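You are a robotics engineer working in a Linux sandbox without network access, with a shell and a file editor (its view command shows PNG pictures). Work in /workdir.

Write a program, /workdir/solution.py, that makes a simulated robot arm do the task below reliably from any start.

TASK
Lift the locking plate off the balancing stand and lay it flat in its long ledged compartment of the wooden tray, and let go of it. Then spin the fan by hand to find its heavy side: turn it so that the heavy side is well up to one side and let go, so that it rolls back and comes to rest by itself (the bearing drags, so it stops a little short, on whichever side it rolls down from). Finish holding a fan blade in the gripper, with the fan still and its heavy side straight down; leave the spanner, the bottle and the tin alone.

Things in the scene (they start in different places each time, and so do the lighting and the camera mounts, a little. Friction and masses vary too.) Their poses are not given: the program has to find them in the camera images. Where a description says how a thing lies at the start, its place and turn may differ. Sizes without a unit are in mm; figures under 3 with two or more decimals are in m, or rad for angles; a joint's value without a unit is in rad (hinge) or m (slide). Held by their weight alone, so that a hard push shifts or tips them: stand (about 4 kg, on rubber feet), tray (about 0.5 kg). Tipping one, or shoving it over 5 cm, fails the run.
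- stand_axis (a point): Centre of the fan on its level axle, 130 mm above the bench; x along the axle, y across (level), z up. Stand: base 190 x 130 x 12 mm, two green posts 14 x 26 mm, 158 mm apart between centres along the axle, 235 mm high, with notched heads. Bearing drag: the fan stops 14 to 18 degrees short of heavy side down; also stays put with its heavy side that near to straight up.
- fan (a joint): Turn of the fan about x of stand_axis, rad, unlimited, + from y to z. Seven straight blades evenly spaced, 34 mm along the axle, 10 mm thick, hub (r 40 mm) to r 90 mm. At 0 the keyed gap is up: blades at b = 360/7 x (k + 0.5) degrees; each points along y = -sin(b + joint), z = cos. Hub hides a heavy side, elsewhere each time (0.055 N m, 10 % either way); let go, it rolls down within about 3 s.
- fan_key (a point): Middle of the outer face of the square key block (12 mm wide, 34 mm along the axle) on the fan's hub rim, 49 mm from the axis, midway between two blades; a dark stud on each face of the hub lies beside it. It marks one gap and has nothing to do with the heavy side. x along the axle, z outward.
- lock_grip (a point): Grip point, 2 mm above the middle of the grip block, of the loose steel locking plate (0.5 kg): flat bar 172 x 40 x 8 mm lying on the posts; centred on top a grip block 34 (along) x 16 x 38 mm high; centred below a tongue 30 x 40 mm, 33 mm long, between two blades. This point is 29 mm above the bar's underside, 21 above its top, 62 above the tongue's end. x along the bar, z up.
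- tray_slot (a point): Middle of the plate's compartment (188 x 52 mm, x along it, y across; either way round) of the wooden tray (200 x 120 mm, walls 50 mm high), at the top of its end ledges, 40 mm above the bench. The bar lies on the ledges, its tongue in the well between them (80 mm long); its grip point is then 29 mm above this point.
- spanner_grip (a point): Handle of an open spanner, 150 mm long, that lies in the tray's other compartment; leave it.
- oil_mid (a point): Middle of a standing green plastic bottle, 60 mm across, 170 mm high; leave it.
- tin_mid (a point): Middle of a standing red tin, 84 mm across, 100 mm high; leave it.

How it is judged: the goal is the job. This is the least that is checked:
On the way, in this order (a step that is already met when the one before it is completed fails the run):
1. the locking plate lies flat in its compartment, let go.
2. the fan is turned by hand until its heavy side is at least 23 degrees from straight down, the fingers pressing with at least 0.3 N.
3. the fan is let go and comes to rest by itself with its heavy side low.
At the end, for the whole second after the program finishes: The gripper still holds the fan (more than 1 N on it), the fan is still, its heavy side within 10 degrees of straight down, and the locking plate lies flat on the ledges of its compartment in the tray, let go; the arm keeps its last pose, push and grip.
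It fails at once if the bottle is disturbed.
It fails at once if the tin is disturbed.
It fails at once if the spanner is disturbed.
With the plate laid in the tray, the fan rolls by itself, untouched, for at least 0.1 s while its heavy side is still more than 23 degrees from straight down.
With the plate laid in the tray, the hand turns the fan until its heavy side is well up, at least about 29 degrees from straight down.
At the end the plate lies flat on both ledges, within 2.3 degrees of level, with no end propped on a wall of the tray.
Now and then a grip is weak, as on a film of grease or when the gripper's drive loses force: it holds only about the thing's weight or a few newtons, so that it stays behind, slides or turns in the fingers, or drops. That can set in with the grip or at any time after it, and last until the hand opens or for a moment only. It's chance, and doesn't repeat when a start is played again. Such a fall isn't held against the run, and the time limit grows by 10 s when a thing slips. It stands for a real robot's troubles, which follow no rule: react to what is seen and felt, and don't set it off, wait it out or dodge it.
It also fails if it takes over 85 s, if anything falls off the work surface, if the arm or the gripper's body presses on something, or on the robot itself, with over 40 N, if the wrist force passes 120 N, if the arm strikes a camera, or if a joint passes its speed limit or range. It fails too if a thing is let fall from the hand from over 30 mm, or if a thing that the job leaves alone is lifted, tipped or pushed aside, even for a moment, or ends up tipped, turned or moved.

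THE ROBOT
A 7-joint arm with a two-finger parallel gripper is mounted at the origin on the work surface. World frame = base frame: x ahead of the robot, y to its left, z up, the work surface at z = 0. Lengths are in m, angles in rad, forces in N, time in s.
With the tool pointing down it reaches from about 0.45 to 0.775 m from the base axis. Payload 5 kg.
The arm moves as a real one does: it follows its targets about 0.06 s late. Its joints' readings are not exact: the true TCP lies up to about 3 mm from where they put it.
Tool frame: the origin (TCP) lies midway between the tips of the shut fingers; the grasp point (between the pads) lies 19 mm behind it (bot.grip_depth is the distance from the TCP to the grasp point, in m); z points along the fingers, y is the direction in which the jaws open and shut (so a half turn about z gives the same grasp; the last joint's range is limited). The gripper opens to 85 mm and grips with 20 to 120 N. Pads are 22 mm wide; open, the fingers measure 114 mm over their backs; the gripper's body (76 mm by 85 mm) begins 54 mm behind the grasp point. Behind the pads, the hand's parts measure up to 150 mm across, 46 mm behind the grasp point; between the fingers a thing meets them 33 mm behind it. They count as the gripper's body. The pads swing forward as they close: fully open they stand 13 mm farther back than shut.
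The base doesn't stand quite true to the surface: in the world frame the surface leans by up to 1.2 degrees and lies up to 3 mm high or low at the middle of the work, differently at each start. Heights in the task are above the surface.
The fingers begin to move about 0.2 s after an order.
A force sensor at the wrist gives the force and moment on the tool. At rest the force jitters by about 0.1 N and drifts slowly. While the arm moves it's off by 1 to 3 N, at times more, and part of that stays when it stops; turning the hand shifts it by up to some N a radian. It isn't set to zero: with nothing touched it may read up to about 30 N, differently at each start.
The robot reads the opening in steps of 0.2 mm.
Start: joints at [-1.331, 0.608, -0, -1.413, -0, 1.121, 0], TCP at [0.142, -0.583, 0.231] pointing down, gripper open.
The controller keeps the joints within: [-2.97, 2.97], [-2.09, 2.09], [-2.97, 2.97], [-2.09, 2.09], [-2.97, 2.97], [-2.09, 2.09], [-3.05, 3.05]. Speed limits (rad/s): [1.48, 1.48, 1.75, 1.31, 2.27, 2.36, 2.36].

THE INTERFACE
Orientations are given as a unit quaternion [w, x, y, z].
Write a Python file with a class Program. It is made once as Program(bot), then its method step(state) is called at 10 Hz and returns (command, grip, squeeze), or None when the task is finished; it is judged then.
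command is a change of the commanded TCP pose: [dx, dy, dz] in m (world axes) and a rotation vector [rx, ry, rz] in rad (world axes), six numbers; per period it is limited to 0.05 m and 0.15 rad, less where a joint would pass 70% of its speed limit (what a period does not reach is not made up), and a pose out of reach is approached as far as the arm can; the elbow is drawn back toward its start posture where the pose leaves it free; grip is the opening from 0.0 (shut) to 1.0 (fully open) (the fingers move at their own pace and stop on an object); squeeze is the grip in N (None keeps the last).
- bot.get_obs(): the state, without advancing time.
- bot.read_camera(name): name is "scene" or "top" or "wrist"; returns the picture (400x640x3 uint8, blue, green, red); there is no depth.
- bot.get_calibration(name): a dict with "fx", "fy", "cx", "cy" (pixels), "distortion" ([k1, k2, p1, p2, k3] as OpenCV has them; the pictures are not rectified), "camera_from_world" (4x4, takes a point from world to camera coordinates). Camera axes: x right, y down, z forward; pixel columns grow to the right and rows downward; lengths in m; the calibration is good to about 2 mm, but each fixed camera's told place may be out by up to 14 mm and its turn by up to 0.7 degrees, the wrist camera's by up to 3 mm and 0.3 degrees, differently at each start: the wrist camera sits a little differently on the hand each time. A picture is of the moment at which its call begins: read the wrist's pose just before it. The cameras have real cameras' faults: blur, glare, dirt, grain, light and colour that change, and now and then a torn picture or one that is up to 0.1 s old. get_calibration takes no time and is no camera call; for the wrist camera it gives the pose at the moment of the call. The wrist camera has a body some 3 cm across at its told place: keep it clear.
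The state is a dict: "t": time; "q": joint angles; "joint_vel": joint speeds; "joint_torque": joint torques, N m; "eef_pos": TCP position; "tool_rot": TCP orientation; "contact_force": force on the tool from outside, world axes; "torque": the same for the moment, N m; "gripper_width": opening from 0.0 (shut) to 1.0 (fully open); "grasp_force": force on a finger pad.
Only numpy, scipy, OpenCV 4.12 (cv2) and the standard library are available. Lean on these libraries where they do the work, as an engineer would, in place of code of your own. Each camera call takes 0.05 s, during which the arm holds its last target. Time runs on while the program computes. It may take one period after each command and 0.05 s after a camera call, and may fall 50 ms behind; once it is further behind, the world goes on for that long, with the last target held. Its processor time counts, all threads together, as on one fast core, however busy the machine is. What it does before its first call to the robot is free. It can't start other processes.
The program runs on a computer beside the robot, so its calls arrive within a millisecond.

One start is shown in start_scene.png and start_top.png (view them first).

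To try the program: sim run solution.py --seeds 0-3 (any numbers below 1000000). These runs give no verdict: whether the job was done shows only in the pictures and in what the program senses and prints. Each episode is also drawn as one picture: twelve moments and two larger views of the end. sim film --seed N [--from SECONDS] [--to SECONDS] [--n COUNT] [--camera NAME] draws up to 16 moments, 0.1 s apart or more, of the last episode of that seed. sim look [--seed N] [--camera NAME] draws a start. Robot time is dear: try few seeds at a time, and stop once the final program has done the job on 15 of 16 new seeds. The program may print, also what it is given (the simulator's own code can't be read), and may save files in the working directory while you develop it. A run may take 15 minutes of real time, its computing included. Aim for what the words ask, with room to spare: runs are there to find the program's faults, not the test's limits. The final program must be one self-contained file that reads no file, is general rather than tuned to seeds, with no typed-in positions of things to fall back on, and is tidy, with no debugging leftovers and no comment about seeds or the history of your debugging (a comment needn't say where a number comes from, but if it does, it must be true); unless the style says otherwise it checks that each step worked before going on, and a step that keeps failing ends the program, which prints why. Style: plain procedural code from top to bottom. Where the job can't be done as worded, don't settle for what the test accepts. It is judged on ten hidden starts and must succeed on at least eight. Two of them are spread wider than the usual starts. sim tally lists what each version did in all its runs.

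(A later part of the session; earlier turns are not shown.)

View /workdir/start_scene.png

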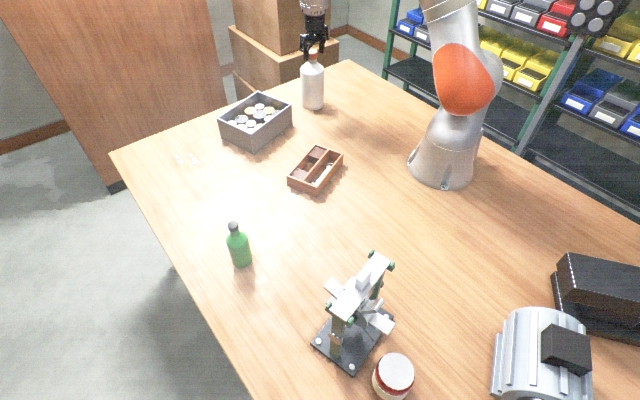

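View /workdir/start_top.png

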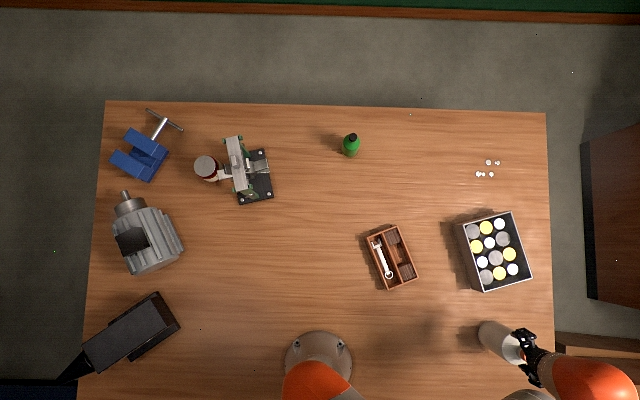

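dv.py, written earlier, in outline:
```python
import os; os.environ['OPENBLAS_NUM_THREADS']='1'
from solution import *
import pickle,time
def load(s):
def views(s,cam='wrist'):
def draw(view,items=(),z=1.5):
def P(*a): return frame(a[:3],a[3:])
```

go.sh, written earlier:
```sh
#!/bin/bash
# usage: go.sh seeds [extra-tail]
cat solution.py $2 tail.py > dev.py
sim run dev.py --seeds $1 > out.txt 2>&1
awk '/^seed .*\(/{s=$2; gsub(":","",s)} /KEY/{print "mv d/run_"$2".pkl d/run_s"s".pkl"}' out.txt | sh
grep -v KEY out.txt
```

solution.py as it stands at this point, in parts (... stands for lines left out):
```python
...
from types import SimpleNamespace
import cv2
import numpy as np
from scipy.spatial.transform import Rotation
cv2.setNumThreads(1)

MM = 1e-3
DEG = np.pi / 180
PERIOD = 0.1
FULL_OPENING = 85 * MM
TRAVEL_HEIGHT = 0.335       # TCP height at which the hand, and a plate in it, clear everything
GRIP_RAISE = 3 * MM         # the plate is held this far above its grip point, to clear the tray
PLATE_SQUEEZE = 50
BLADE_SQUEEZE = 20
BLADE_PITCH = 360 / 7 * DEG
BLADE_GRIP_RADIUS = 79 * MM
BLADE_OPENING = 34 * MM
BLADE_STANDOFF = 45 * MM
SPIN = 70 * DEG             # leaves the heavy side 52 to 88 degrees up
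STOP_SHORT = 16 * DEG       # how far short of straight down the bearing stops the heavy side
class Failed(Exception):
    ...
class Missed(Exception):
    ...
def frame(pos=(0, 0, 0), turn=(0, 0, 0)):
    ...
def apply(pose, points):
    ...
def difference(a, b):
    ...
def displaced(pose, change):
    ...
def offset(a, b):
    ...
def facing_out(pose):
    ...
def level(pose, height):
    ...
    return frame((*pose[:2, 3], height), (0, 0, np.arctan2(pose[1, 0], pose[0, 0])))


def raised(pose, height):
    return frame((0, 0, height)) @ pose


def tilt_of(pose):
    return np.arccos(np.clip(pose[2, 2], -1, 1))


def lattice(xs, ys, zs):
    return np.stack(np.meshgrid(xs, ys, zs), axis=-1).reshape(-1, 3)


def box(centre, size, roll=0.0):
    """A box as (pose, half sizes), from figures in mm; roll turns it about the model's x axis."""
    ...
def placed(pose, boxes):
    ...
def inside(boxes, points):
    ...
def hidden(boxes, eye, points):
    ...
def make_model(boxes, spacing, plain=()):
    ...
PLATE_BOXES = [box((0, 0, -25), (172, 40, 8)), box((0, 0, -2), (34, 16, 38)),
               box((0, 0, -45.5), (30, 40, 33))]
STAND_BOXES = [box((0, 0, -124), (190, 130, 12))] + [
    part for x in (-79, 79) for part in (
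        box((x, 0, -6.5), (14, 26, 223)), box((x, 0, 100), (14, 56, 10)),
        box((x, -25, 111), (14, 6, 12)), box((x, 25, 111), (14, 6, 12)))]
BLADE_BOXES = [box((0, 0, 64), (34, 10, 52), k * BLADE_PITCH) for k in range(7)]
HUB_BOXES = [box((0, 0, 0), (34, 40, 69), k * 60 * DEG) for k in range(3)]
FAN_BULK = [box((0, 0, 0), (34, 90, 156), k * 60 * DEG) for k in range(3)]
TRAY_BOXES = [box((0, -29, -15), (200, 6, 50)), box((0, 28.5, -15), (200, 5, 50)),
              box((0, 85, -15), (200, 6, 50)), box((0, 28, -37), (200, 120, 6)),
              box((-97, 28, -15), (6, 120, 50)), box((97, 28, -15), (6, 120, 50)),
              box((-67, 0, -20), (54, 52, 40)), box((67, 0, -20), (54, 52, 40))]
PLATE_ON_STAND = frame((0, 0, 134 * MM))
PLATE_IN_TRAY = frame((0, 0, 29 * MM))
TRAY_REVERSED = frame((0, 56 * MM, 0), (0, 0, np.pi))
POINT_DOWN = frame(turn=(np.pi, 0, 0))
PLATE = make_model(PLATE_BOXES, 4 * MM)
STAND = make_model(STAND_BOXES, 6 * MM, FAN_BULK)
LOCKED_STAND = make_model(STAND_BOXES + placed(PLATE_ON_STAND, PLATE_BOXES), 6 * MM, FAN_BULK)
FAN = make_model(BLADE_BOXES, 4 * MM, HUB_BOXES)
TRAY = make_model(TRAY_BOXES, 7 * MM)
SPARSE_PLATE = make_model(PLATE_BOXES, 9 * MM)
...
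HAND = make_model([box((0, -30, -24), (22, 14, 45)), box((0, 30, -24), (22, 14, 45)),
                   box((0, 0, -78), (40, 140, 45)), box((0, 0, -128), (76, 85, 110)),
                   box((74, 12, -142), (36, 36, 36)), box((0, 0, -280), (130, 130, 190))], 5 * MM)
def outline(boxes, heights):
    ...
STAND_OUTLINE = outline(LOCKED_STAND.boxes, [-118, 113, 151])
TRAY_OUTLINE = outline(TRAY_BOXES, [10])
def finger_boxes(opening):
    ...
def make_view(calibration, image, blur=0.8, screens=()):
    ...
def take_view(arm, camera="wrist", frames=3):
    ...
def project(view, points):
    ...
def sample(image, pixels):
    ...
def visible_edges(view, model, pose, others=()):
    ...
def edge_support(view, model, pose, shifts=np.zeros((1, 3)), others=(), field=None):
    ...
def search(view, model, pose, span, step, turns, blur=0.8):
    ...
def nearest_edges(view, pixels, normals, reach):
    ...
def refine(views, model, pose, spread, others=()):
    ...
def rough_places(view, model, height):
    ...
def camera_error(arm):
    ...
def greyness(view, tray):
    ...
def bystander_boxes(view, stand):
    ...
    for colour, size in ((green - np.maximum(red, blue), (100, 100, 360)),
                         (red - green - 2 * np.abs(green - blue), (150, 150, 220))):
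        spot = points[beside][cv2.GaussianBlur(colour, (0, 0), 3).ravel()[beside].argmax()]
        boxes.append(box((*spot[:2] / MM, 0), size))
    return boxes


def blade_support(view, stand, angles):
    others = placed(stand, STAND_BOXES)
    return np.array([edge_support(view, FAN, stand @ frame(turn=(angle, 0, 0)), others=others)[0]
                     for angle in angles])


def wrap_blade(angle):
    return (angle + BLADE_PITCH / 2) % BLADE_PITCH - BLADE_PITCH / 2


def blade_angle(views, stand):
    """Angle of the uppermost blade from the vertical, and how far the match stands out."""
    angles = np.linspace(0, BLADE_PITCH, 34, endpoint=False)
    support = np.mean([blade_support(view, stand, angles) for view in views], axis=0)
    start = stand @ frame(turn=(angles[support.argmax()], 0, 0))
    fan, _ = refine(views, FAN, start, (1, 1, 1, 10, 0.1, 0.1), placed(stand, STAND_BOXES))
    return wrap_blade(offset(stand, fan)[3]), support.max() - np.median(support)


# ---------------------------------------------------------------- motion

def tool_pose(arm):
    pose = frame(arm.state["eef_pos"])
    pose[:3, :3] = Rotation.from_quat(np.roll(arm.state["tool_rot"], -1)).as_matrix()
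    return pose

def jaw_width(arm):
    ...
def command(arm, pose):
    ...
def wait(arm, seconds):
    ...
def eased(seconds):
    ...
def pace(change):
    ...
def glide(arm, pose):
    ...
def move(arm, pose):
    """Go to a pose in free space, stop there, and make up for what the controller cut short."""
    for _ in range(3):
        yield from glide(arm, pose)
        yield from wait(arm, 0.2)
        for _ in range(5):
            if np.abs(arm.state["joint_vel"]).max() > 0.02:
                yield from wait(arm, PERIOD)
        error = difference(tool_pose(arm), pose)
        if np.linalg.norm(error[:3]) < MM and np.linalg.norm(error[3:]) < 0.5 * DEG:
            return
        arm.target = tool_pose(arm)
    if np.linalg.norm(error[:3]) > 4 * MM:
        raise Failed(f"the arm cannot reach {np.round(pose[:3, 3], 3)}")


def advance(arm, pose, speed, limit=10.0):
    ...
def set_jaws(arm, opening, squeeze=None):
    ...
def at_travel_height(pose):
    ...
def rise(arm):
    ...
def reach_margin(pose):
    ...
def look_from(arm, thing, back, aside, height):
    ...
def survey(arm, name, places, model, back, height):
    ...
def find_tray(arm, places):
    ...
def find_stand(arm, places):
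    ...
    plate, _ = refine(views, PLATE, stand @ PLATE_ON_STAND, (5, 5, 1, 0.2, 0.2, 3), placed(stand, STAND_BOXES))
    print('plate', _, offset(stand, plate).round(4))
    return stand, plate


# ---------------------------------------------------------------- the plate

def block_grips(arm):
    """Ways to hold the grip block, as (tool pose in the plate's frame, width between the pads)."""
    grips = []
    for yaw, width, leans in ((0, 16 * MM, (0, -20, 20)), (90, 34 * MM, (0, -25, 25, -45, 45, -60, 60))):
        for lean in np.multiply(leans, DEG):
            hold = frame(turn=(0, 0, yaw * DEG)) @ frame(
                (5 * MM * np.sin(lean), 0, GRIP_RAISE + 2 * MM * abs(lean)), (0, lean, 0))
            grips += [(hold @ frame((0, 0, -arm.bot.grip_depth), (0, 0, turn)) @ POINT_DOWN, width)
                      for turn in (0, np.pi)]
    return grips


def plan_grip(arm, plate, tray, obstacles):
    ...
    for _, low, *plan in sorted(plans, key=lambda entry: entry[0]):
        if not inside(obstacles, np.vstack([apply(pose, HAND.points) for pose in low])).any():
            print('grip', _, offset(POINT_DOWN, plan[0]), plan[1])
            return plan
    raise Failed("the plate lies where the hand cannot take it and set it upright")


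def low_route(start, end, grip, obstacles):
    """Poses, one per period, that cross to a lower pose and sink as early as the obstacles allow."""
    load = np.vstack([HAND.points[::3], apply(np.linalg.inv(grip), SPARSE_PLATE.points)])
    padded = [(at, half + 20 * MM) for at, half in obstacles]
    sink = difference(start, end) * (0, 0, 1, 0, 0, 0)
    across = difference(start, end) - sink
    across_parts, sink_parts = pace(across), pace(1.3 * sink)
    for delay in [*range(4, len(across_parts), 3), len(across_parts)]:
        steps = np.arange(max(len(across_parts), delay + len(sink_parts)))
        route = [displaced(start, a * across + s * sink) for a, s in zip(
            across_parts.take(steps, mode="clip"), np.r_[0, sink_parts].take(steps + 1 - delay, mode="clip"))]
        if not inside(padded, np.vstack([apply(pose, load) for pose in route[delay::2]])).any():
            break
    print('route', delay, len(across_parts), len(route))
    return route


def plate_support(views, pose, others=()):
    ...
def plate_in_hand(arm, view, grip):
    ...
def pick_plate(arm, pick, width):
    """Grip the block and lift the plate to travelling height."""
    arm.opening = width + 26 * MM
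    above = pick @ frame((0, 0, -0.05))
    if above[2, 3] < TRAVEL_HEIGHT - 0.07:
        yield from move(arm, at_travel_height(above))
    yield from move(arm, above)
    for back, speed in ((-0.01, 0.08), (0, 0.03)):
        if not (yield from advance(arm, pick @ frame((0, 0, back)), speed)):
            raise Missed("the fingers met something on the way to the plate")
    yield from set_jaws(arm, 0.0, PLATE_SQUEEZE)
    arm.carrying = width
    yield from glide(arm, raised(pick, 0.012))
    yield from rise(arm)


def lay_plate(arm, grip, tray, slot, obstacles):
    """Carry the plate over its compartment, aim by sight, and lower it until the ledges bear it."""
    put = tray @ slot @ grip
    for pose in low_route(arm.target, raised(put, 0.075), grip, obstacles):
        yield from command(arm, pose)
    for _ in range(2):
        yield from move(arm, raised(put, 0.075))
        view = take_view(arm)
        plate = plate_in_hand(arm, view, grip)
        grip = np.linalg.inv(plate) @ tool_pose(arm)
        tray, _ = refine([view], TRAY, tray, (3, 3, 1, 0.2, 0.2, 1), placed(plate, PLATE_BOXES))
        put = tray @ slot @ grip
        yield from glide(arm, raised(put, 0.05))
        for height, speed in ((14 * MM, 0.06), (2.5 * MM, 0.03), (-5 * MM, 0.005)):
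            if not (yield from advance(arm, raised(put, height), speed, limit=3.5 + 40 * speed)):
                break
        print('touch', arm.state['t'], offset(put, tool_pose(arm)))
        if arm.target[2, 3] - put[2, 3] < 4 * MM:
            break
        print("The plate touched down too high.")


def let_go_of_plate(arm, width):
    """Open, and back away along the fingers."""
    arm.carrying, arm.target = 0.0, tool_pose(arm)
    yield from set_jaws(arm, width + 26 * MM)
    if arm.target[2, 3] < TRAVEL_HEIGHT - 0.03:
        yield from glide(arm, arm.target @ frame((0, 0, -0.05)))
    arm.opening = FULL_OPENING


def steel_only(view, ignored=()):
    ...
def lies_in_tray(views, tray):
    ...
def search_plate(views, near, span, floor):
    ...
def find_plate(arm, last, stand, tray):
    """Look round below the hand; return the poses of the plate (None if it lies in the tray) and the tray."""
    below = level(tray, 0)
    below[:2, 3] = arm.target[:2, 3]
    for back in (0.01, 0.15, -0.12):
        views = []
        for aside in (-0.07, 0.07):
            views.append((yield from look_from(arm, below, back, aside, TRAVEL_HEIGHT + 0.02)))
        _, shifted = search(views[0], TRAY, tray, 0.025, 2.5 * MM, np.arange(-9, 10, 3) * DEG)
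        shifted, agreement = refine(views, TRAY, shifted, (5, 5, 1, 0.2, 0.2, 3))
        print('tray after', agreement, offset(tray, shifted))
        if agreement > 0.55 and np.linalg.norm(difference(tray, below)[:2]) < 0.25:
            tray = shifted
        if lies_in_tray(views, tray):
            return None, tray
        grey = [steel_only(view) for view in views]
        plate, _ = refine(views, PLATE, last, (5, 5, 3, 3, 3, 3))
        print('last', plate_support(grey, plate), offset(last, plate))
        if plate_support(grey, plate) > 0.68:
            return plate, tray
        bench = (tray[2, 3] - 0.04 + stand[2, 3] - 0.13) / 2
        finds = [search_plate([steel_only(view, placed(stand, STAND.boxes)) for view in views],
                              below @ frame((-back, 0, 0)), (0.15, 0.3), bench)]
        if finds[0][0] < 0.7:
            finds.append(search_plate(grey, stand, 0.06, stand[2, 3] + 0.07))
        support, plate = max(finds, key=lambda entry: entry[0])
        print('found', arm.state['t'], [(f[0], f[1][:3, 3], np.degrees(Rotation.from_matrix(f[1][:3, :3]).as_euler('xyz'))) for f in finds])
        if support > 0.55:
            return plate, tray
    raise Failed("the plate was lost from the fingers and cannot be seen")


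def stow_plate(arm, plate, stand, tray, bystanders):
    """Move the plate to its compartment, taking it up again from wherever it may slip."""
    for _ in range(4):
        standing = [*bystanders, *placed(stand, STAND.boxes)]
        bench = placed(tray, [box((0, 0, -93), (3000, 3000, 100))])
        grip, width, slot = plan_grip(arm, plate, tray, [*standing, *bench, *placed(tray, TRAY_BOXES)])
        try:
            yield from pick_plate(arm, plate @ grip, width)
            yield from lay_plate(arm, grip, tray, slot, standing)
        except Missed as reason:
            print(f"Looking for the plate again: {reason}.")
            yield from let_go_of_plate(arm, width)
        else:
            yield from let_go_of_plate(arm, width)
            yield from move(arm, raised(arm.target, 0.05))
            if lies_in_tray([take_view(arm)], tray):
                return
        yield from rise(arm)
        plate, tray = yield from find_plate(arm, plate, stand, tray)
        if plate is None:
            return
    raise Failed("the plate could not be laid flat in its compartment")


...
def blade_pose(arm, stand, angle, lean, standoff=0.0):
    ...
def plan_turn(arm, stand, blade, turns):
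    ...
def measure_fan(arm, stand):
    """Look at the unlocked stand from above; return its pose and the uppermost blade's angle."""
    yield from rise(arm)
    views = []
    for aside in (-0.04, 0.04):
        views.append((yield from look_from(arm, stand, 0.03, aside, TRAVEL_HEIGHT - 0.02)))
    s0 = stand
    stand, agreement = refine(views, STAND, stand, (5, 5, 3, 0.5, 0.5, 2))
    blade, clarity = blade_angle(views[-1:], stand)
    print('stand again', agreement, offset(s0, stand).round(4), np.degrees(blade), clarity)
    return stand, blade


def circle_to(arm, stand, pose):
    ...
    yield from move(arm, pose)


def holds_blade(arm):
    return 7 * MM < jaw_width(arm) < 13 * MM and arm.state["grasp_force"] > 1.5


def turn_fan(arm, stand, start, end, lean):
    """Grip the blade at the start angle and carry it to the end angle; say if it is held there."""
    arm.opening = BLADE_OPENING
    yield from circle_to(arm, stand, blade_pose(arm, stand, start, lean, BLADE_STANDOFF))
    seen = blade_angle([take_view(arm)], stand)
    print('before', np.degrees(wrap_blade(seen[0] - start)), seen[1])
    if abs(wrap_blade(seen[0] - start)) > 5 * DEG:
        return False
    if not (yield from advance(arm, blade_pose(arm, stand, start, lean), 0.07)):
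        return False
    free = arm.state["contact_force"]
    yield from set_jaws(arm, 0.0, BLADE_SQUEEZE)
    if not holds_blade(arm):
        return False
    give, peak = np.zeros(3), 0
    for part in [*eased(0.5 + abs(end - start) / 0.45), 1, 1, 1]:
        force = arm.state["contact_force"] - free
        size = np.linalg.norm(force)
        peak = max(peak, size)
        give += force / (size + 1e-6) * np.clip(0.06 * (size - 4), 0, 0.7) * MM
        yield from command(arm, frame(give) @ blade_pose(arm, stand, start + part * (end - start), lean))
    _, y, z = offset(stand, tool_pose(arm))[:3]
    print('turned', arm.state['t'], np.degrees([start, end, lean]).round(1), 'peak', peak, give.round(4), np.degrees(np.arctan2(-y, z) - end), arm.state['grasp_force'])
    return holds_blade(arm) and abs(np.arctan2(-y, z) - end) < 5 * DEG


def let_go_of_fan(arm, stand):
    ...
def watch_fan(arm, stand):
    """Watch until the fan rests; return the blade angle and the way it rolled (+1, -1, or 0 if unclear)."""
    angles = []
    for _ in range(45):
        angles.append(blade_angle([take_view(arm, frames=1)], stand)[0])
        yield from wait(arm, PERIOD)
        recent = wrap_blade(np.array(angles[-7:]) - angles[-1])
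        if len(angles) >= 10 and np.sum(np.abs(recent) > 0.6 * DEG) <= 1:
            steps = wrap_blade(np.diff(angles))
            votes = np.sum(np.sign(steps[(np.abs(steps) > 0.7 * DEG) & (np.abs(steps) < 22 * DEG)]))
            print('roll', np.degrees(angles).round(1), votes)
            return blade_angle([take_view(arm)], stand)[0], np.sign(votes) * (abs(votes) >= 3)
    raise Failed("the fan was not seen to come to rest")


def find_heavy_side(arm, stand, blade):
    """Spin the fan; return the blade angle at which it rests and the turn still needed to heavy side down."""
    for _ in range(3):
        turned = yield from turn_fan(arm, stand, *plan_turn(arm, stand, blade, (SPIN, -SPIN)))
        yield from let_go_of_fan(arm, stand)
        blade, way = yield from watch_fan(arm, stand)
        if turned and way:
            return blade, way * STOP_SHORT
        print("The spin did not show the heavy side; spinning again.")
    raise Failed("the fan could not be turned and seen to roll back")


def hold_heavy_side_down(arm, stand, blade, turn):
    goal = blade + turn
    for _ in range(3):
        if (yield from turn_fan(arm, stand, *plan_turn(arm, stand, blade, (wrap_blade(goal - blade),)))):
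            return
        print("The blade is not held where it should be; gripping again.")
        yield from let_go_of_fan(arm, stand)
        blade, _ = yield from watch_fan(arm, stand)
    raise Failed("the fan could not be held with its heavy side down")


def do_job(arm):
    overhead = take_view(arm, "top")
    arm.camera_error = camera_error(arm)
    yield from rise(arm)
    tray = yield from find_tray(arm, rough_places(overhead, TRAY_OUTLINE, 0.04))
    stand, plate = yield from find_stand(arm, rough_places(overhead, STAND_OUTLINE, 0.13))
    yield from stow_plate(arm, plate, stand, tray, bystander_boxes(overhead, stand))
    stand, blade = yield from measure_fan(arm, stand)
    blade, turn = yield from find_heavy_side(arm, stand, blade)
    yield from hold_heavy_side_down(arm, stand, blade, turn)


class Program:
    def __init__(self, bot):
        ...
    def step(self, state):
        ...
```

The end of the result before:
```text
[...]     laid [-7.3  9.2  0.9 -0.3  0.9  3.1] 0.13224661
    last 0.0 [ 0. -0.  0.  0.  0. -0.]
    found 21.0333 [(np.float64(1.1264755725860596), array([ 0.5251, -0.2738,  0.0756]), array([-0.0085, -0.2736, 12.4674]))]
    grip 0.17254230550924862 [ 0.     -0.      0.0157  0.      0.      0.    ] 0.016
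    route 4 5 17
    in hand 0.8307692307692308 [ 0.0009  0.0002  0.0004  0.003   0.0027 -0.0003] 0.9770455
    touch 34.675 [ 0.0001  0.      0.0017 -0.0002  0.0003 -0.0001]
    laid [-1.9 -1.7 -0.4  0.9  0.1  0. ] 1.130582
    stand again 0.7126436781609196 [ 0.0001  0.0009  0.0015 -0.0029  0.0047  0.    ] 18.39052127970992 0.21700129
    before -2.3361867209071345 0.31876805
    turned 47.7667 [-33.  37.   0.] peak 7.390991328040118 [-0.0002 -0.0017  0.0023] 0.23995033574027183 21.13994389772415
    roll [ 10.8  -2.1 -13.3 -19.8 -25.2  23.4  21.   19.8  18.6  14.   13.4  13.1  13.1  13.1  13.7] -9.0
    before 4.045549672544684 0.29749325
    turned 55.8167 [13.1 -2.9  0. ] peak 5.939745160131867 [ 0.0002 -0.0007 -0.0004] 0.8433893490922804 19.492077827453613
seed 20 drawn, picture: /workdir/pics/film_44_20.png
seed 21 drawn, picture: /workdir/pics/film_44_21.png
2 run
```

```bash
cd /workdir; cp d/run_s13.pkl d/run_sE13.pkl; python3 - <<'E'
from dv import *
V=views(21);S=P(0.6585,0.045,0.1263,0.0042,0.0124,0.0824)@P(0.0001,0.0009,0.0015,-0.0029,0.0047,0.)
ims=[]
for v in V: v.projection=v.projection@frame(0.0005*v.tool[:3,1])
for v in (V[-2],V[-1],V[-19],V[-18]):
    a,q=blade_angle([v],S);print(v.t,np.degrees(a),blade_support(v,S,np.arange(5,26,1)*DEG).round(2));ims.append(draw(v,[(FAN,S@frame(turn=(17.5*DEG,0,0))),(STAND,S)],2)[50:650,200:1100])
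tile(ims,2)
E
```

View /workdir/m.png

```text
51.2667 16.573966485880295 [0.16 0.2  0.19 0.21 0.23 0.28 0.33 0.38 0.4  0.4  0.39 0.38 0.41 0.38 0.35 0.32 0.31 0.28 0.23 0.18 0.14]
52.7667 17.03945798430492 [0.08 0.09 0.13 0.16 0.2  0.23 0.27 0.27 0.31 0.34 0.32 0.3  0.36 0.38 0.35 0.32 0.31 0.24 0.2  0.19 0.15]
40.275 17.507031546128143 [0.26 0.28 0.29 0.32 0.35 0.35 0.38 0.37 0.35 0.37 0.39 0.44 0.47 0.46 0.4  0.36 0.35 0.35 0.38 0.32 0.33]
42.6167 16.759227219559946 [0.1  0.11 0.15 0.18 0.19 0.23 0.29 0.32 0.37 0.41 0.42 0.44 0.45 0.4  0.39 0.33 0.34 0.34 0.26 0.24 0.2 ]
```

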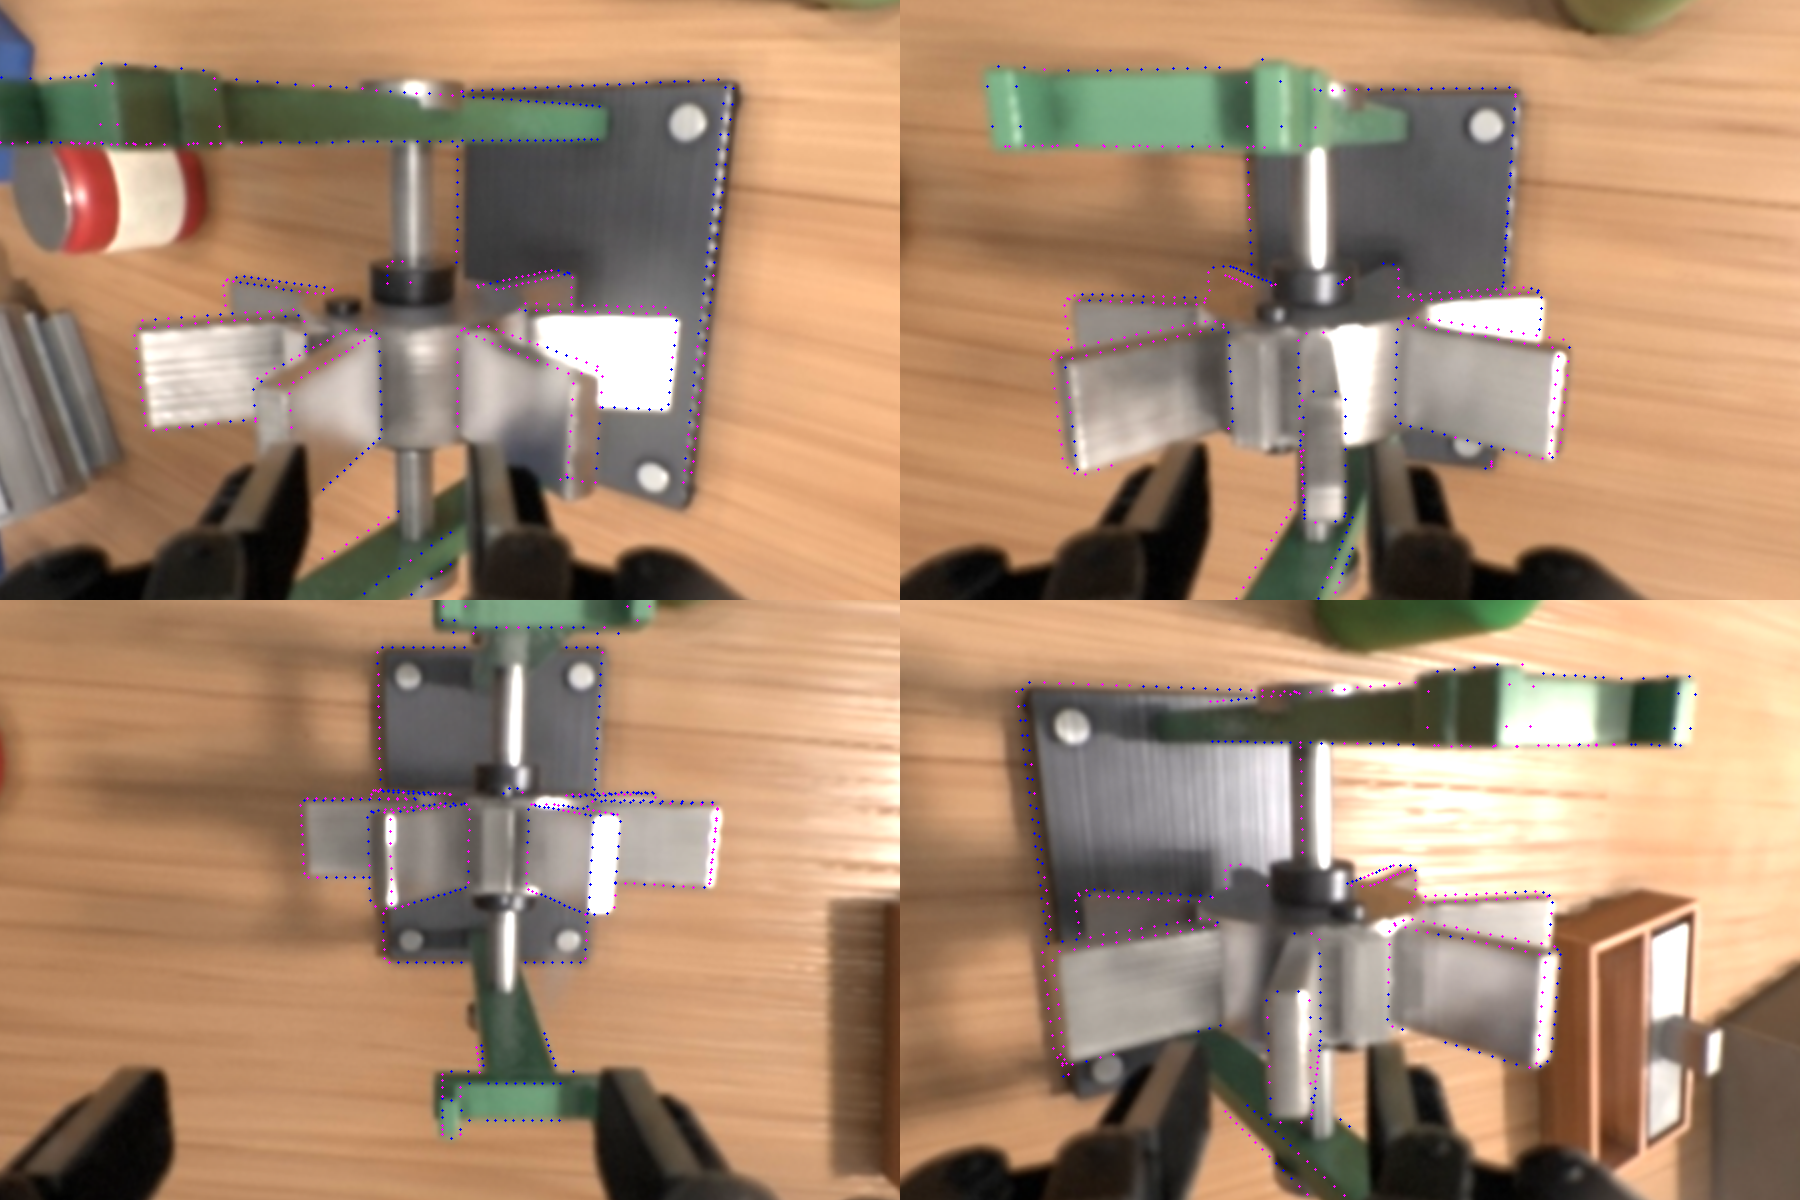

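```bash
cd /workdir; cat > t4.py <<'E'
from dv import *
D={6:([0.5986,0.0859,0.1309,-0.0016,0.0139,-0.2031],1.35),7:([0.6978,0.17,0.1312,0.0192,-0.0094,-0.0326],.8),8:([0.488,0.1132,0.1279,0.0004,0.0044,-0.1075],.85),
9:([0.4988,0.0259,0.1276,0.0001,0.0056,0.1692],1.8),10:([0.5754,0.1558,0.1278,0.0065,0.0087,-0.3301],.65),11:([0.5232,0.0937,0.122,-0.0018,-0.0101,-0.6557],1.55),
20:([0.4623,0.1161,0.1263,0.0047,-0.0137,-0.1885],.5),21:([0.6585,0.045,0.1263,0.0042,0.0124,0.0824],.5)}
SH=lattice(np.arange(-3,3.1,1),np.arange(-1.5,1.6,1.5),np.arange(-3,3.1,1.5))*MM
def est(v,S):
    A=np.linspace(0,BLADE_PITCH,34,endpoint=False);o=placed(S,STAND_BOXES)
    sup=np.array([edge_support(v,FAN,S@frame(turn=(a,0,0)),SH@S[:3,:3].T,o) for a in A])
    m=sup.max(1);w=np.maximum(m-(m.max()+np.median(m))/2,0)
    c=np.angle(w@np.exp(7j*A))/7
    i,j=np.unravel_index(sup.argmax(),sup.shape)
    S2=S@frame(SH[j])
    f,_=refine([v],FAN,S2@frame(turn=(A[i],0,0)),(2,1,2,10,.1,.1),o)
    g,_=refine([v],FAN,S2@frame(turn=(c,0,0)),(2,1,2,10,.1,.1),o)
    return [blade_angle([v],S)[0],c,wrap_blade(offset(S,f)[3]),wrap_blade(offset(S,g)[3])],SH[j]*1000,m.max()-np.median(m)
E=[]
for s,(p,e) in D.items():
    V=views(s)
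    for v in V: v.projection=v.projection@frame(e*MM*v.tool[:3,1])
    S=P(*p)
    w=[i for i in range(1,len(V)) if V[i].t-V[i-1].t<.27 and V[i].t>30]
    i0=w[0]-1; i1=i0
    while i1+1 in w: i1+=1
    k=i0-(2 if s<20 else 1)
    S=refine(V[k-2:k],STAND,S,(5,5,3,.5,.5,2))[0]
    for grp in (V[k-2:k+1],V[i1-3:i1+2]):
        t=time.process_time();R=[est(v,S) for v in grp];a=np.array([r[0] for r in R]);d=np.degrees(wrap_blade(a-a[-1,2]))
        print(s,np.degrees(a[-1,2]).round(1),*[d[:,c].round(1) for c in range(4)],R[-1][1],[round(float(r[2]),2) for r in R][-3:]);E.append(np.ptp(d,axis=0))
print(np.mean(E,0),np.max(E,0))
E
python3 t4.py
```

```text
6 -3.3 [-0.7 -0.8  0.1] [ 0.1  0.5 -0.2] [-0.8 -0.8  0. ] [-0.8 -0.8 -0.1] [-2.  0.  0.] [0.36, 0.34, 0.47]
6 16.3 [ 0.   0.   0.1  0.1 -0.5] [-0.6 -0.7 -0.7 -0.5  0.1] [-0.1 -0.1 -0.2  0.   0. ] [-0.1 -0.1 -0.3  0.  -0. ] [-2.  0. -3.] [0.33, 0.35, 0.42]
7 15.1 [ 1.6  0.7 -0.4] [-0.1 -0.7 -0.7] [-0.1 -0.   0. ] [-0.1 -0.6 -1. ] [-1.  -1.5 -1.5] [0.37, 0.34, 0.25]
7 -5.3 [ 0.5  0.4  0.4  0.4 -0.3] [ 0.2  0.1 -0.   0.1  0.6] [0.8 0.7 0.7 0.7 0. ] [ 0.8  0.7  0.7  0.7 -0. ] [-1.  -1.5 -1.5] [0.32, 0.32, 0.39]
8 21.7 [ 0.1 -0.5 -0.1] [ 0.4 -1.  -0.5] [ 0.1 -0.4  0. ] [ 0.1 -0.4  0. ] [-1.  -1.5 -3. ] [0.34, 0.31, 0.46]
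8 -23.1 [0.3 0.3 0.3 0.4 0. ] [0.3 0.3 0.4 0.4 0. ] [0.3 0.4 0.4 0.4 0. ] [ 0.2  0.3  0.3  0.3 -0. ] [-1.  -1.5 -3. ] [0.49, 0.49, 0.43]
9 -7.2 [ 1.   0.5 -0.2] [0.3 2.2 0.2] [0.4 2.2 0. ] [0.3 1.4 0. ] [-2.   1.5  0. ] [0.32, 0.26, 0.41]
9 14.0 [-0.8 -0.8 -0.8 -0.8  0.1] [-0.4 -0.3 -0.2 -0.2 -0.8] [-0.4 -0.4 -0.4 -0.3  0. ] [-0.5 -0.4 -0.3 -0.3 -0. ] [-2.   0.  -1.5] [0.48, 0.49, 0.46]
10 -21.2 [ 0.2 -0.2 -1.1] [ 0.3 -0.6 -0. ] [ 0.  -0.5  0. ] [-0.  -0.5 -0. ] [-2.   1.5 -1.5] [0.34, 0.36, 0.45]
10 19.1 [ 1.4  1.4  1.4  1.4 -0.2] [2.1 2.  1.9 1.8 0.1] [1.1 1.1 1.3 0.4 0. ] [ 1.1  1.1  1.2  1.  -0. ] [-1.   0.   1.5] [0.29, 0.28, 0.45]
11 12.5 [0.2 0.3 0. ] [ 0.7 -0.7 -0.2] [-0.1  0.6  0. ] [-0.1  0.4  0. ] [0. 0. 0.] [0.37, 0.38, 0.36]
11 -6.2 [ 0.6  0.5  0.5  0.5 -0.3] [0.4 0.4 0.3 0.3 0.4] [0.6 0.5 0.5 0.4 0. ] [0.5 0.5 0.5 0.4 0. ] [-1.   0.  -1.5] [0.5, 0.51, 0.41]
20 16.7 [0.4 1.1 0.2] [2.2 0.7 0.1] [-0.2  0.6  0. ] [ 2.   0.6 -0. ] [ 0.  -1.5  0. ] [0.26, 0.3, 0.45]
20 16.5 [0.7 0.6 0.6 0.6 1. ] [0.2 0.2 0.2 0.1 0.3] [0.1 0.1 0.1 0.1 0. ] [0.1 0.1 0.1 0.1 0. ] [-1.  -1.5 -1.5] [0.48, 0.49, 0.39]
21 16.3 [0.5 1.2 0.4] [ 1.3 -0.4 -0.1] [0.2 1.8 0. ] [ 1.8  1.8 -0. ] [-1.  -1.5 -1.5] [0.21, 0.22, 0.38]
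21 16.2 [ 0.5  0.4 -2.6  0.2  0.8] [0.6 0.4 0.3 0.2 0.2] [0.4 0.5 0.4 0.4 0. ] [ 0.4  0.5  0.4  0.4 -0. ] [-2.  0. -3.] [0.43, 0.44, 0.43]
[1.0529 0.9749 0.7216 0.7949] [3.3636 2.0788 2.2396 1.9839]
```

```bash
cd /workdir; python3 - <<'E'
s=open('solution.py').read()
def rep(a,b):
    global s
    assert s.count(a)==1,a
    s=s.replace(a,b)
def between(a,b,new):
    global s
    i=s.index(a);j=s.index(b,i);s=s[:i]+new+s[j:]
between("def blade_support","def wrap_blade","")
between("def blade_angle","# ---------------------------------------------------------------- motion",'''def blade_angle(view, stand):
    """Angle of the uppermost blade from the vertical, and how far the match stands out."""
    others = placed(stand, STAND_BOXES)
    shifts = lattice(np.arange(-3, 3.1, 1), (-1.5, 0, 1.5), np.arange(-3, 3.1, 1.5)) * MM @ stand[:3, :3].T
    poses = [stand @ frame(turn=(angle, 0, 0)) for angle in np.linspace(0, BLADE_PITCH, 30, endpoint=False)]
    support = np.array([edge_support(view, FAN, pose, shifts, others) for pose in poses])
    turn, shift = np.unravel_index(support.argmax(), support.shape)
    fan, _ = refine([view], FAN, frame(shifts[shift]) @ poses[turn], (2, 1, 2, 10, 0.1, 0.1), others)
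    return wrap_blade(offset(stand, fan)[3]), support.max() - np.median(support.max(axis=1))


''')
s=s.replace("blade_angle([take_view(arm)], stand)","blade_angle(take_view(arm), stand)").replace("blade_angle([take_view(arm, frames=1)], stand)","blade_angle(take_view(arm, frames=1), stand)").replace("blade_angle(views[-1:], stand)","blade_angle(views[-1], stand)")
between("def turn_fan","    if not (yield from advance(arm, blade_pose",'''def face_blade(arm, stand, blade, turns):
    """Stand off in line with a blade, checked by sight; return the planned (start, end, lean)."""
    arm.opening = BLADE_OPENING
    for _ in range(3):
        start, end, lean = plan_turn(arm, stand, blade, turns)
        yield from circle_to(arm, stand, blade_pose(arm, stand, start, lean, BLADE_STANDOFF))
        blade, clarity = blade_angle(take_view(arm), stand)
        error = wrap_blade(blade - start)
        print('before', np.degrees(error), clarity)
        if abs(error) < 4 * DEG and clarity > 0.1:
            return start + error / 2, end + error / 2, lean
    raise Failed("the fan's blades cannot be made out")


def turn_fan(arm, stand, start, end, lean):
    """Grip the blade at the start angle and carry it to the end angle; say if it is held there."""
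''')
rep("        turned = yield from turn_fan(arm, stand, *plan_turn(arm, stand, blade, (SPIN, -SPIN)))","        plan = yield from face_blade(arm, stand, blade, (SPIN, -SPIN))\n        turned = yield from turn_fan(arm, stand, *plan)")
between("    goal = blade + turn\n","    raise Failed(\"the fan could not be held",'''    for _ in range(3):
        start, end, lean = yield from face_blade(arm, stand, blade, (turn,))
        if (yield from turn_fan(arm, stand, start, end, lean)):
            return
        print("The blade is not held where it should be; gripping again.")
        yield from let_go_of_fan(arm, stand)
        blade, _ = yield from watch_fan(arm, stand)
        turn = wrap_blade(end - blade)
''')
between("def block_grips","def low_route",'''def grips_at(arm, point, yaw, width, leans):
    """Grips at a point on the plate's axis (mm), as (tool pose in the plate's frame, width between the pads).

    The jaws close across the bar at yaw 0 and along it at 90. A hand that leans about the
    jaws' axis takes hold a little farther back, to keep its fingertips off the bench.
    """
    grips = []
    for lean in np.multiply(leans, DEG):
        hold = frame((0, 0, point * MM), (0, 0, yaw * DEG)) @ frame(turn=(0, lean, 0))
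        back = 6 * MM * abs(np.sin(lean)) - arm.bot.grip_depth
        grips += [(hold @ frame((0, 0, back), (0, 0, turn)) @ POINT_DOWN, width * MM) for turn in (0, np.pi)]
    return grips


def plan_transfer(plate, goals, grips, obstacles):
    """The most upright way to a goal that is in reach and clear at both ends: (grip, width, goal) or None."""
    plans = []
    for grip, width in grips:
        for goal in goals:
            pick, put = plate @ grip, goal @ grip
            tilts = [np.arccos(np.clip(-pose[2, 2], -1, 1)) for pose in (pick, put)]
            if max(tilts) > 70 * DEG:
                continue
            low = [pose @ frame((0, 0, back)) for pose in (pick, put) for back in (0, -0.05)]
            low += [raised(pose, height) for pose in low[1::2] for height in (0.06, 0.12) if pose[2, 3] < 0.2]
            across = difference(at_travel_height(pick), at_travel_height(put))
            high = [displaced(at_travel_height(pick), part * across) for part in np.linspace(0, 1, 5)]
            margin = min(reach_margin(pose) for pose in low + high)
            cost = np.sum(np.square(tilts)) + 10 * width + 0.2 * np.linalg.norm(across[3:]) + 40 * max(-margin, 0)
            if margin > -0.02:
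                plans.append((cost, low, grip, width, goal))
    for _, low, *plan in sorted(plans, key=lambda entry: entry[0]):
        if not any(inside(obstacles, apply(pose, HAND.points)).any() for pose in low):
            return plan
    return None


def plan_plate_move(arm, plate, stand, tray, obstacles):
    """Plan the way to the tray, or else to a free place on the bench from where there is one."""
    slots = [tray @ PLATE_IN_TRAY @ frame(turn=(0, 0, turn)) for turn in (0, np.pi)]
    by_block = (grips_at(arm, 3, 0, 16, (0, -20, 20)) + grips_at(arm, 2, 90, 34, (0, -25, 25, -45, 45, -60, 60)))
    plan = plan_transfer(plate, slots, by_block, obstacles)
    if plan:
        return *plan, True
    any_grip = by_block + grips_at(arm, 2, 90, 34, (-90, 90))
    any_grip += grips_at(arm, -48, 90, 30, (-90, 90, -110, 110, -135, 135))
    padded = [(at, half + (0.03, 0.03, 0)) for at, half in obstacles]
    for distance in (0.55, 0.48, 0.62, 0.42):
        for share in (0.55, 0.4, 0.7):
            bearing = np.arctan2(*((1 - share) * stand + share * tray)[1::-1, 3])
            for yaw, roll in ((y * DEG, r * DEG) for y in (0, 90, 180, 270) for r in (90, -90)):
                rest = (frame(turn=(0, 0, bearing)) @ frame((distance, 0, bench_height(stand, tray) + 0.02), (0, 0, yaw))
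                        @ frame(turn=(roll, 0, 0)) @ frame((0, 0, 25 * MM)))
                if inside(padded, apply(rest, SPARSE_PLATE.points)).any():
                    continue
                plan = plan_transfer(rest, slots, by_block, obstacles) and plan_transfer(plate, [rest], any_grip, obstacles)
                if plan:
                    return *plan, False
    raise Failed("the plate lies where the hand cannot take it and set it upright")


''')
rep('''def tilt_of(pose):
    return np.arccos(np.clip(pose[2, 2], -1, 1))


''','')
between("GRIP_RAISE = ","PLATE_SQUEEZE","")
between("def lay_plate","def let_go_of_plate",'''def lay_plate(arm, grip, goal, obstacles):
    """Carry the plate over its goal, see how it sits in the hand, and lower it until it is borne."""
    put = goal @ grip
    for pose in low_route(arm.target, raised(put, 0.075), grip, obstacles):
        yield from command(arm, pose)
    for _ in range(2):
        yield from move(arm, raised(put, 0.075))
        grip = np.linalg.inv(plate_in_hand(arm, take_view(arm), grip)) @ tool_pose(arm)
        put = goal @ grip
        yield from glide(arm, raised(put, 0.05))
        for height, speed in ((14 * MM, 0.06), (3 * MM, 0.03), (-9 * MM, 0.006)):
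            if not (yield from advance(arm, raised(put, height), speed, limit=3.5 + 40 * speed)):
                break
        print('touch', arm.state['t'], offset(put, tool_pose(arm)))
        if arm.target[2, 3] - put[2, 3] < 6 * MM:
            break
        print("The plate touched down too high.")


''')
rep("        bench = (tray[2, 3] - 0.04 + stand[2, 3] - 0.13) / 2\n","")
rep("(0.15, 0.3), bench)]","(0.15, 0.3), bench_height(stand, tray))]")
rep("def grips_at",'''def bench_height(stand, tray):
    return (stand[2, 3] - AXLE_HEIGHT + tray[2, 3] - LEDGE_HEIGHT) / 2


def grips_at''')
rep("PLATE_SQUEEZE = 50","AXLE_HEIGHT = 130 * MM\nLEDGE_HEIGHT = 40 * MM\nPLATE_SQUEEZE = 50")
rep("TRAY_OUTLINE, 0.04)","TRAY_OUTLINE, LEDGE_HEIGHT)");rep("STAND_OUTLINE, 0.13)","STAND_OUTLINE, AXLE_HEIGHT)")
between("        standing = [*bystanders","        yield from rise(arm)\n        plate, tray",'''        standing = [*bystanders, *placed(stand, STAND.boxes)]
        bench = box((0, 0, bench_height(stand, tray) / MM - 52), (3000, 3000, 100))
        obstacles = [bench, *standing, *placed(tray, TRAY_BOXES)]
        grip, width, goal, to_tray = plan_plate_move(arm, plate, stand, tray, obstacles)
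        print('grip', arm.state['t'], offset(POINT_DOWN, grip), width, to_tray, goal[:3, 3])
        try:
            yield from pick_plate(arm, plate @ grip, width)
            yield from lay_plate(arm, grip, goal, standing)
        except Missed as reason:
            print(f"Looking for the plate again: {reason}.")
            yield from let_go_of_plate(arm, width)
        else:
            plate = goal
            yield from let_go_of_plate(arm, width)
            yield from move(arm, raised(arm.target, 0.05))
            if to_tray and lies_in_tray([take_view(arm)], tray):
                return
''')
open('solution.py','w').write(s)
E
cat > t5.py <<'E'
from dv import *
import re
arm=SimpleNamespace(bot=SimpleNamespace(grip_depth=.0187))
txt=open('drops.txt').read();rng=np.random.default_rng(0)
for s,d in zip(range(12,20),re.findall(r'DROP (.*)',txt)):
    near,S,T=[P(*x) for x in eval(d)];by=bystander_boxes(views(f'D{s}','top')[0],S);b=bench_height(S,T)
    ob=[box((0,0,b/MM-52),(3000,3000,100)),*by,*placed(S,STAND.boxes),*placed(T,TRAY_BOXES)];o=''
    for k in range(12):
        u=rng.uniform(.2,.75);p=(1-u)*S[:3,3]+u*T[:3,3];p[2]=b+.02
        pl=frame(p,(0,0,np.arctan2(S[1,0],S[0,0])+rng.normal()*.3))@frame(turn=(rng.choice([-90,90])*DEG,0,0))@frame((0,0,.025))
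        if k==11: pl=T@frame((0,.04,-.011),(np.pi,0,0))
        if inside(ob,apply(pl,PLATE.points)).any() and k<11: continue
        t=time.process_time()
        try: r=plan_plate_move(arm,pl,S,T,ob);o+=' D' if r[3] else ' via'
        except Failed: o+=' X'
        o+=f'({time.process_time()-t:.1f})'
    print(s,o)
E
python3 t5.py
```

```text
12  D(0.0) via(0.1) via(0.0) D(0.0) D(0.0) D(0.0) via(0.1) D(0.0) via(0.1) D(0.0) D(0.0) via(0.2)
13  D(0.0) D(0.0) D(0.0) via(0.0) via(0.0) D(0.0) via(0.0) D(0.0) D(0.0) D(0.0) D(0.0) via(0.0)
14  D(0.0) D(0.0) via(0.0) D(0.0) D(0.0) D(0.0) D(0.0) D(0.0) D(0.0) D(0.0) via(0.0)
15  via(0.0) D(0.0) D(0.0) via(0.0) D(0.0) via(0.0) via(0.0) D(0.0) via(0.0) D(0.0) via(0.0)
16  via(0.0) via(0.1) D(0.0) D(0.0) D(0.0) D(0.0) D(0.0) D(0.0) via(0.1) D(0.0) via(0.1) via(0.0)
17  D(0.0) via(0.0) D(0.0) via(0.1) via(0.1) via(0.0) via(0.1) D(0.0) via(0.0) via(0.1)
18  D(0.0) via(0.1) D(0.0) D(0.0) via(0.1) via(0.1) via(0.0) D(0.0) via(0.0)
19  via(0.1) via(0.1) via(0.1) via(0.3)
```

```bash
cd /workdir; python3 - <<'E'
s=open('solution.py').read()
a="        obstacles = [bench, *standing,"
s=s.replace(a,"        clutter = box((0, tray[1, 3] / MM - 610, 0), (3000, 1000, 220))  # whatever stands beyond the tray\n        obstacles = [bench, clutter, *standing,")
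open('solution.py','w').write(s)
E
sed -i 's/^LO,HI=.*/LO,HI=1.3,1.8/' inj.py; ./go.sh 12-15 inj.py | grep -vE 'pads|first|second|grey|plate 0|route'
```

```text
seed 12: ran (63.72 s, 5.22 s of it while the program computed)
  peaks (forces smoothed over 0.04 s; joint_speed as a share of its limit): {'wrist_N': 9.44, 'joint_speed': 0.69}
  printed:
    inject 1.34
    grip 11.4417 [ 0.     -0.      0.0157  0.      0.      0.    ] 0.016 True [ 0.5017 -0.3065  0.0701]
    Looking for the plate again: it is not between the fingers.
    tray after 0.8304431599229287 [ 0.0003  0.0003 -0.0001 -0.0003 -0.0002 -0.0034]
    laid [ 7.1  4.1  0.5 -0.6  0.6 -0.5] 0.30546308
    last 0.21327594 [ 0.0012 -0.0017 -0.0011 -0.0016 -0.0121 -0.0052]
    found 20.8917 [(np.float64(0.9714704513549804), array([0.6779, 0.025 , 0.0195]), array([ 89.9412,  -1.8198, -40.2279]))]
    grip 20.8917 [-0.      0.0102  0.0082 -0.6139 -0.6139 -1.4822] 0.034 True [ 0.5017 -0.3065  0.0701]
    in hand 0.6878612716763006 [-0.0002  0.0039  0.0026  0.002   0.0112 -0.0108] 0.8407067
    in hand wide 0.6936416184971098 [-0.0001  0.0038  0.0026  0.0025  0.0114 -0.0111] 0.83857876
    touch 38.2083 [ 0.0004  0.      0.0006  0.     -0.0003  0.0001]
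    laid [-0.4  2.6 -1.7 -1.1  0.2 -0.4] 1.0017015
    stand again 0.6978021978021978 [ 0.     -0.0002  0.0005 -0.0027 -0.0006 -0.0025] -9.049464525321927 0.2784128
    before 0.7150415795056282 0.44271922
    turned 53.85 [ 42.7 -27.3   0. ] peak 6.6775237451067815 [ 0.0006 -0.0009 -0.0017] 0.30385994470415745 20.448326468467712
    roll [-5.8  3.1  8.3 11.4 13.3 14.3 14.8 15.2 15.4 15.5 15.5 15.5 15.5] 5.0
    before -0.34370293802471924 0.39940205
    turned 62.4167 [15.4 31.4  0. ] peak 5.65450501098845 [-0.0001 -0.0005  0.0003] 0.4006213427727551 21.025098860263824
seed 13: ran (64.33 s, 5.28 s of it while the program computed)
  peaks (forces smoothed over 0.04 s; joint_speed as a share of its limit): {'wrist_N': 9.62, 'joint_speed': 0.7}
  printed:
    inject 1.39
    grip 12.7 [ 0.     -0.      0.0157  0.      0.      0.    ] 0.016 True [ 0.5944 -0.3157  0.064 ]
    Looking for the plate again: it is not between the fingers.
    tray after 0.8238993710691824 [ 0.0008 -0.0003  0.0001  0.0003  0.0005 -0.0013]
    laid [ 8.3  5.1  1.8  0.  -0.2  0.2] 0.17543715
    last 0.14512534 [ 0.0014 -0.0005 -0.0005  0.0068 -0.0266  0.0121]
    found 21.6 [(np.float64(1.0930385351181031), array([0.6164, 0.0263, 0.0157]), array([90.0109,  1.7503,  0.4723]))]
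    grip 21.6 [-0.      0.0102  0.0082 -0.6139 -0.6139 -1.4822] 0.034 True [ 0.5944 -0.3157  0.064 ]
    in hand 0.5433526011560693 [-0.0003  0.003  -0.0011 -0.0086 -0.0028 -0.0014] 0.6417054
    in hand wide 0.8255813953488372 [-0.0001  0.0024 -0.0015 -0.0563  0.0014 -0.0032] 0.94464207
    touch 39.25 [-0.0007 -0.     -0.0007  0.0002 -0.0003 -0.0004]
    laid [ 0.  -0.5  1.1 -0.3  0.9  0.1] 1.087333
    stand again 0.6912181303116147 [ 0.0002 -0.0007  0.001   0.0008  0.0009 -0.002 ] 4.294614148427302 0.27358854
    before -0.38980174077461005 0.32969165
    turned 55.0333 [-47.3  22.7  -8. ] peak 6.489250855934047 [-0.0006 -0.0006  0.0017] 0.08422695628703965 22.51876652240753
    roll [ -6.5 -17.4  24.1  15.2  11.3   8.5   6.6   5.4   4.7   4.3   4.    3.8   3.7   3.6   3.5   3.5] -7.0
    before 0.22880700564207623 0.44161177
    turned 63.0333 [  3.7 -12.3   0. ] peak 4.612335981702651 [ 0.     -0.     -0.0001] -0.021628311469072164 22.05471932888031
seed 14: ran (63.03 s, 4.62 s of it while the program computed)
  peaks (forces smoothed over 0.04 s; joint_speed as a share of its limit): {'wrist_N': 9.64, 'joint_speed': 0.59}
  printed:
    inject 1.34
    grip 11.3167 [ 0.     -0.      0.0157  0.      0.      0.    ] 0.016 True [ 0.5787 -0.3232  0.0686]
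    Looking for the plate again: it is not between the fingers.
    tray after 0.9554317548746518 [ 0.0009  0.001  -0.0001 -0.0001 -0.0001 -0.0045]
    laid [-8.5  5.3  0.6  0.4 -0.1  0. ] 0.18125703930854797
    last -0.0059436234 [ 0.0015  0.0021 -0.0013  0.0175 -0.0156 -0.0057]
    found 21.2167 [(np.float64(1.0663183689117433), array([0.6455, 0.0266, 0.0158]), array([ 90.001 ,   1.5089, -16.3823]))]
    grip 21.2167 [-0.      0.0102  0.0082 -0.6139 -0.6139 -1.4822] 0.034 True [ 0.5787 -0.3232  0.0686]
    in hand 0.76 [ 0.0005  0.0026  0.0007 -0.0088  0.0146  0.0141] 0.8456667
    in hand wide 0.7542857142857143 [ 0.0004  0.0025  0.0007 -0.009   0.0147  0.0137] 0.84746224
    touch 38.5917 [-0.0002 -0.     -0.0003  0.0001 -0.0002 -0.0004]
    laid [ 0.8 -0.1 -1.8 -0.6  0.4  0.9] 1.1285775
    stand again 0.7169811320754716 [ 0.0002 -0.0003  0.0009 -0.0035  0.0018  0.0002] -19.375401832179257 0.3089211
    before 0.1362754213979822 0.3728971
    turned 53.375 [ 32.1 -37.9   0. ] peak 7.122468885626294 [ 0.0007 -0.0016 -0.0015] 0.6223188152001831 22.900680005550385
    roll [-21.8 -17.9 -14.3 -11.8  -9.3  -7.8  -7.   -6.2  -5.8  -5.2  -5.1  -5.   -4.9  -4.8  -4.8] 7.0
    before -1.0055607382153817 0.42242324
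    turned 61.725 [-5.2 10.8  0. ] peak 5.874188272939295 [-0.0001 -0.0003  0.0004] 0.42696466738331174 20.649934709072113
seed 15: stopped at 95.01 s: out of time (95.01 s, 4.69 s of it while the program computed)
  peaks (forces smoothed over 0.04 s; joint_speed as a share of its limit): {'wrist_N': 9.93, 'joint_speed': 0.51}
  printed:
    inject 1.56
    grip 11.5 [ 0.     -0.      0.0157  0.      0.      0.    ] 0.016 True [ 0.6232 -0.2889  0.0611]
    Looking for the plate again: it is not between the fingers.
    tray after 0.7254901960784313 [ 0.0003  0.0006 -0.0004  0.0004 -0.0001 -0.0012]
    laid [-2.   4.7  0.9  0.2  0.3 -0.1] 0.10776861
    last 0.04456763714551926 [-0.0001 -0.0003 -0.0002  0.0004  0.004  -0.0004]
    found 22.3 [(np.float64(0.9837484121322632), array([0.5307, 0.1293, 0.0161]), array([-89.8565,  -0.4372,  18.1878]))]
    grip 22.3 [ 0.     -0.0127  0.048   1.2092 -1.2092  1.2092] 0.03 False [ 0.5499 -0.0272  0.0158]
    in hand 0.6857142857142857 [-0.0001  0.0002 -0.0009  0.0003 -0.0015 -0.0011] 0.7108504
    in hand wide 0.6818181818181818 [-0.0001 -0.0233 -0.0109  0.5236 -0.0038 -0.0011] 0.5278043
    touch 38.6333 [-0.      0.      0.0022 -0.0001  0.     -0.    ]
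    tray after 0.6316964285714286 [ 0.0002  0.0007 -0.0004  0.0003 -0.0001  0.0019]
    laid [-3.   5.4  1.2 -0.8  0.1  0. ] 0.10945028
    last 1.0201842 [ 0.001   0.0018  0.0006 -0.0152 -0.0087  0.0049]
    grip 46.4833 [ 0.     -0.0117  0.0048  0.8155 -0.8155  1.4125] 0.034 True [ 0.6235 -0.2883  0.0607]
    Looking for the plate again: it is not between the fingers.
    tray after 0.6997792494481236 [ 0.0001 -0.0002 -0.0004  0.0004 -0.0001 -0.0027]
    laid [-2.3  4.6  0.6 -0.   0.  -0.1] 0.09109834
    last 0.9808269 [ 0.0006  0.0016  0.0041 -0.022  -0.0043  0.0082]
    grip 60.775 [ 0.     -0.0117  0.0048  0.8155 -0.8155  1.4125] 0.034 True [ 0.6235 -0.2883  0.0607]
    in hand 0.4157303370786517 [-0.0008  0.0014 -0.0006  0.0009  0.005  -0.    ] 0.5110487
    in hand wide 0.651685393258427 [-0.0006 -0.0041 -0.0011  0.0557  0.0026 -0.0063] 0.76766336
    touch 79.7583 [ 0.0012 -0.      0.0007  0.0001 -0.0002 -0.0004]
    laid [ 1.2  2.2 -0.9 -0.8  0.2  0.4] 0.94922125
    stand again 0.7656675749318801 [-0.0003  0.0001 -0.0002 -0.0036 -0.0012 -0.0043] 10.250986892994927 0.2934745
    before -0.5297557891662409 0.44744977
    turned 94.9917 [-41.4  28.6   0. ] peak 6.760924857084738 [ 0.0002 -0.0006  0.0014] 0.21929167455292764 22.637106478214264
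seed 12 drawn, picture: /workdir/pics/film_48_12.png
seed 13 drawn, picture: /workdir/pics/film_48_13.png
seed 14 drawn, picture: /workdir/pics/film_48_14.png
seed 15 drawn, picture: /workdir/pics/film_48_15.png
4 run
```

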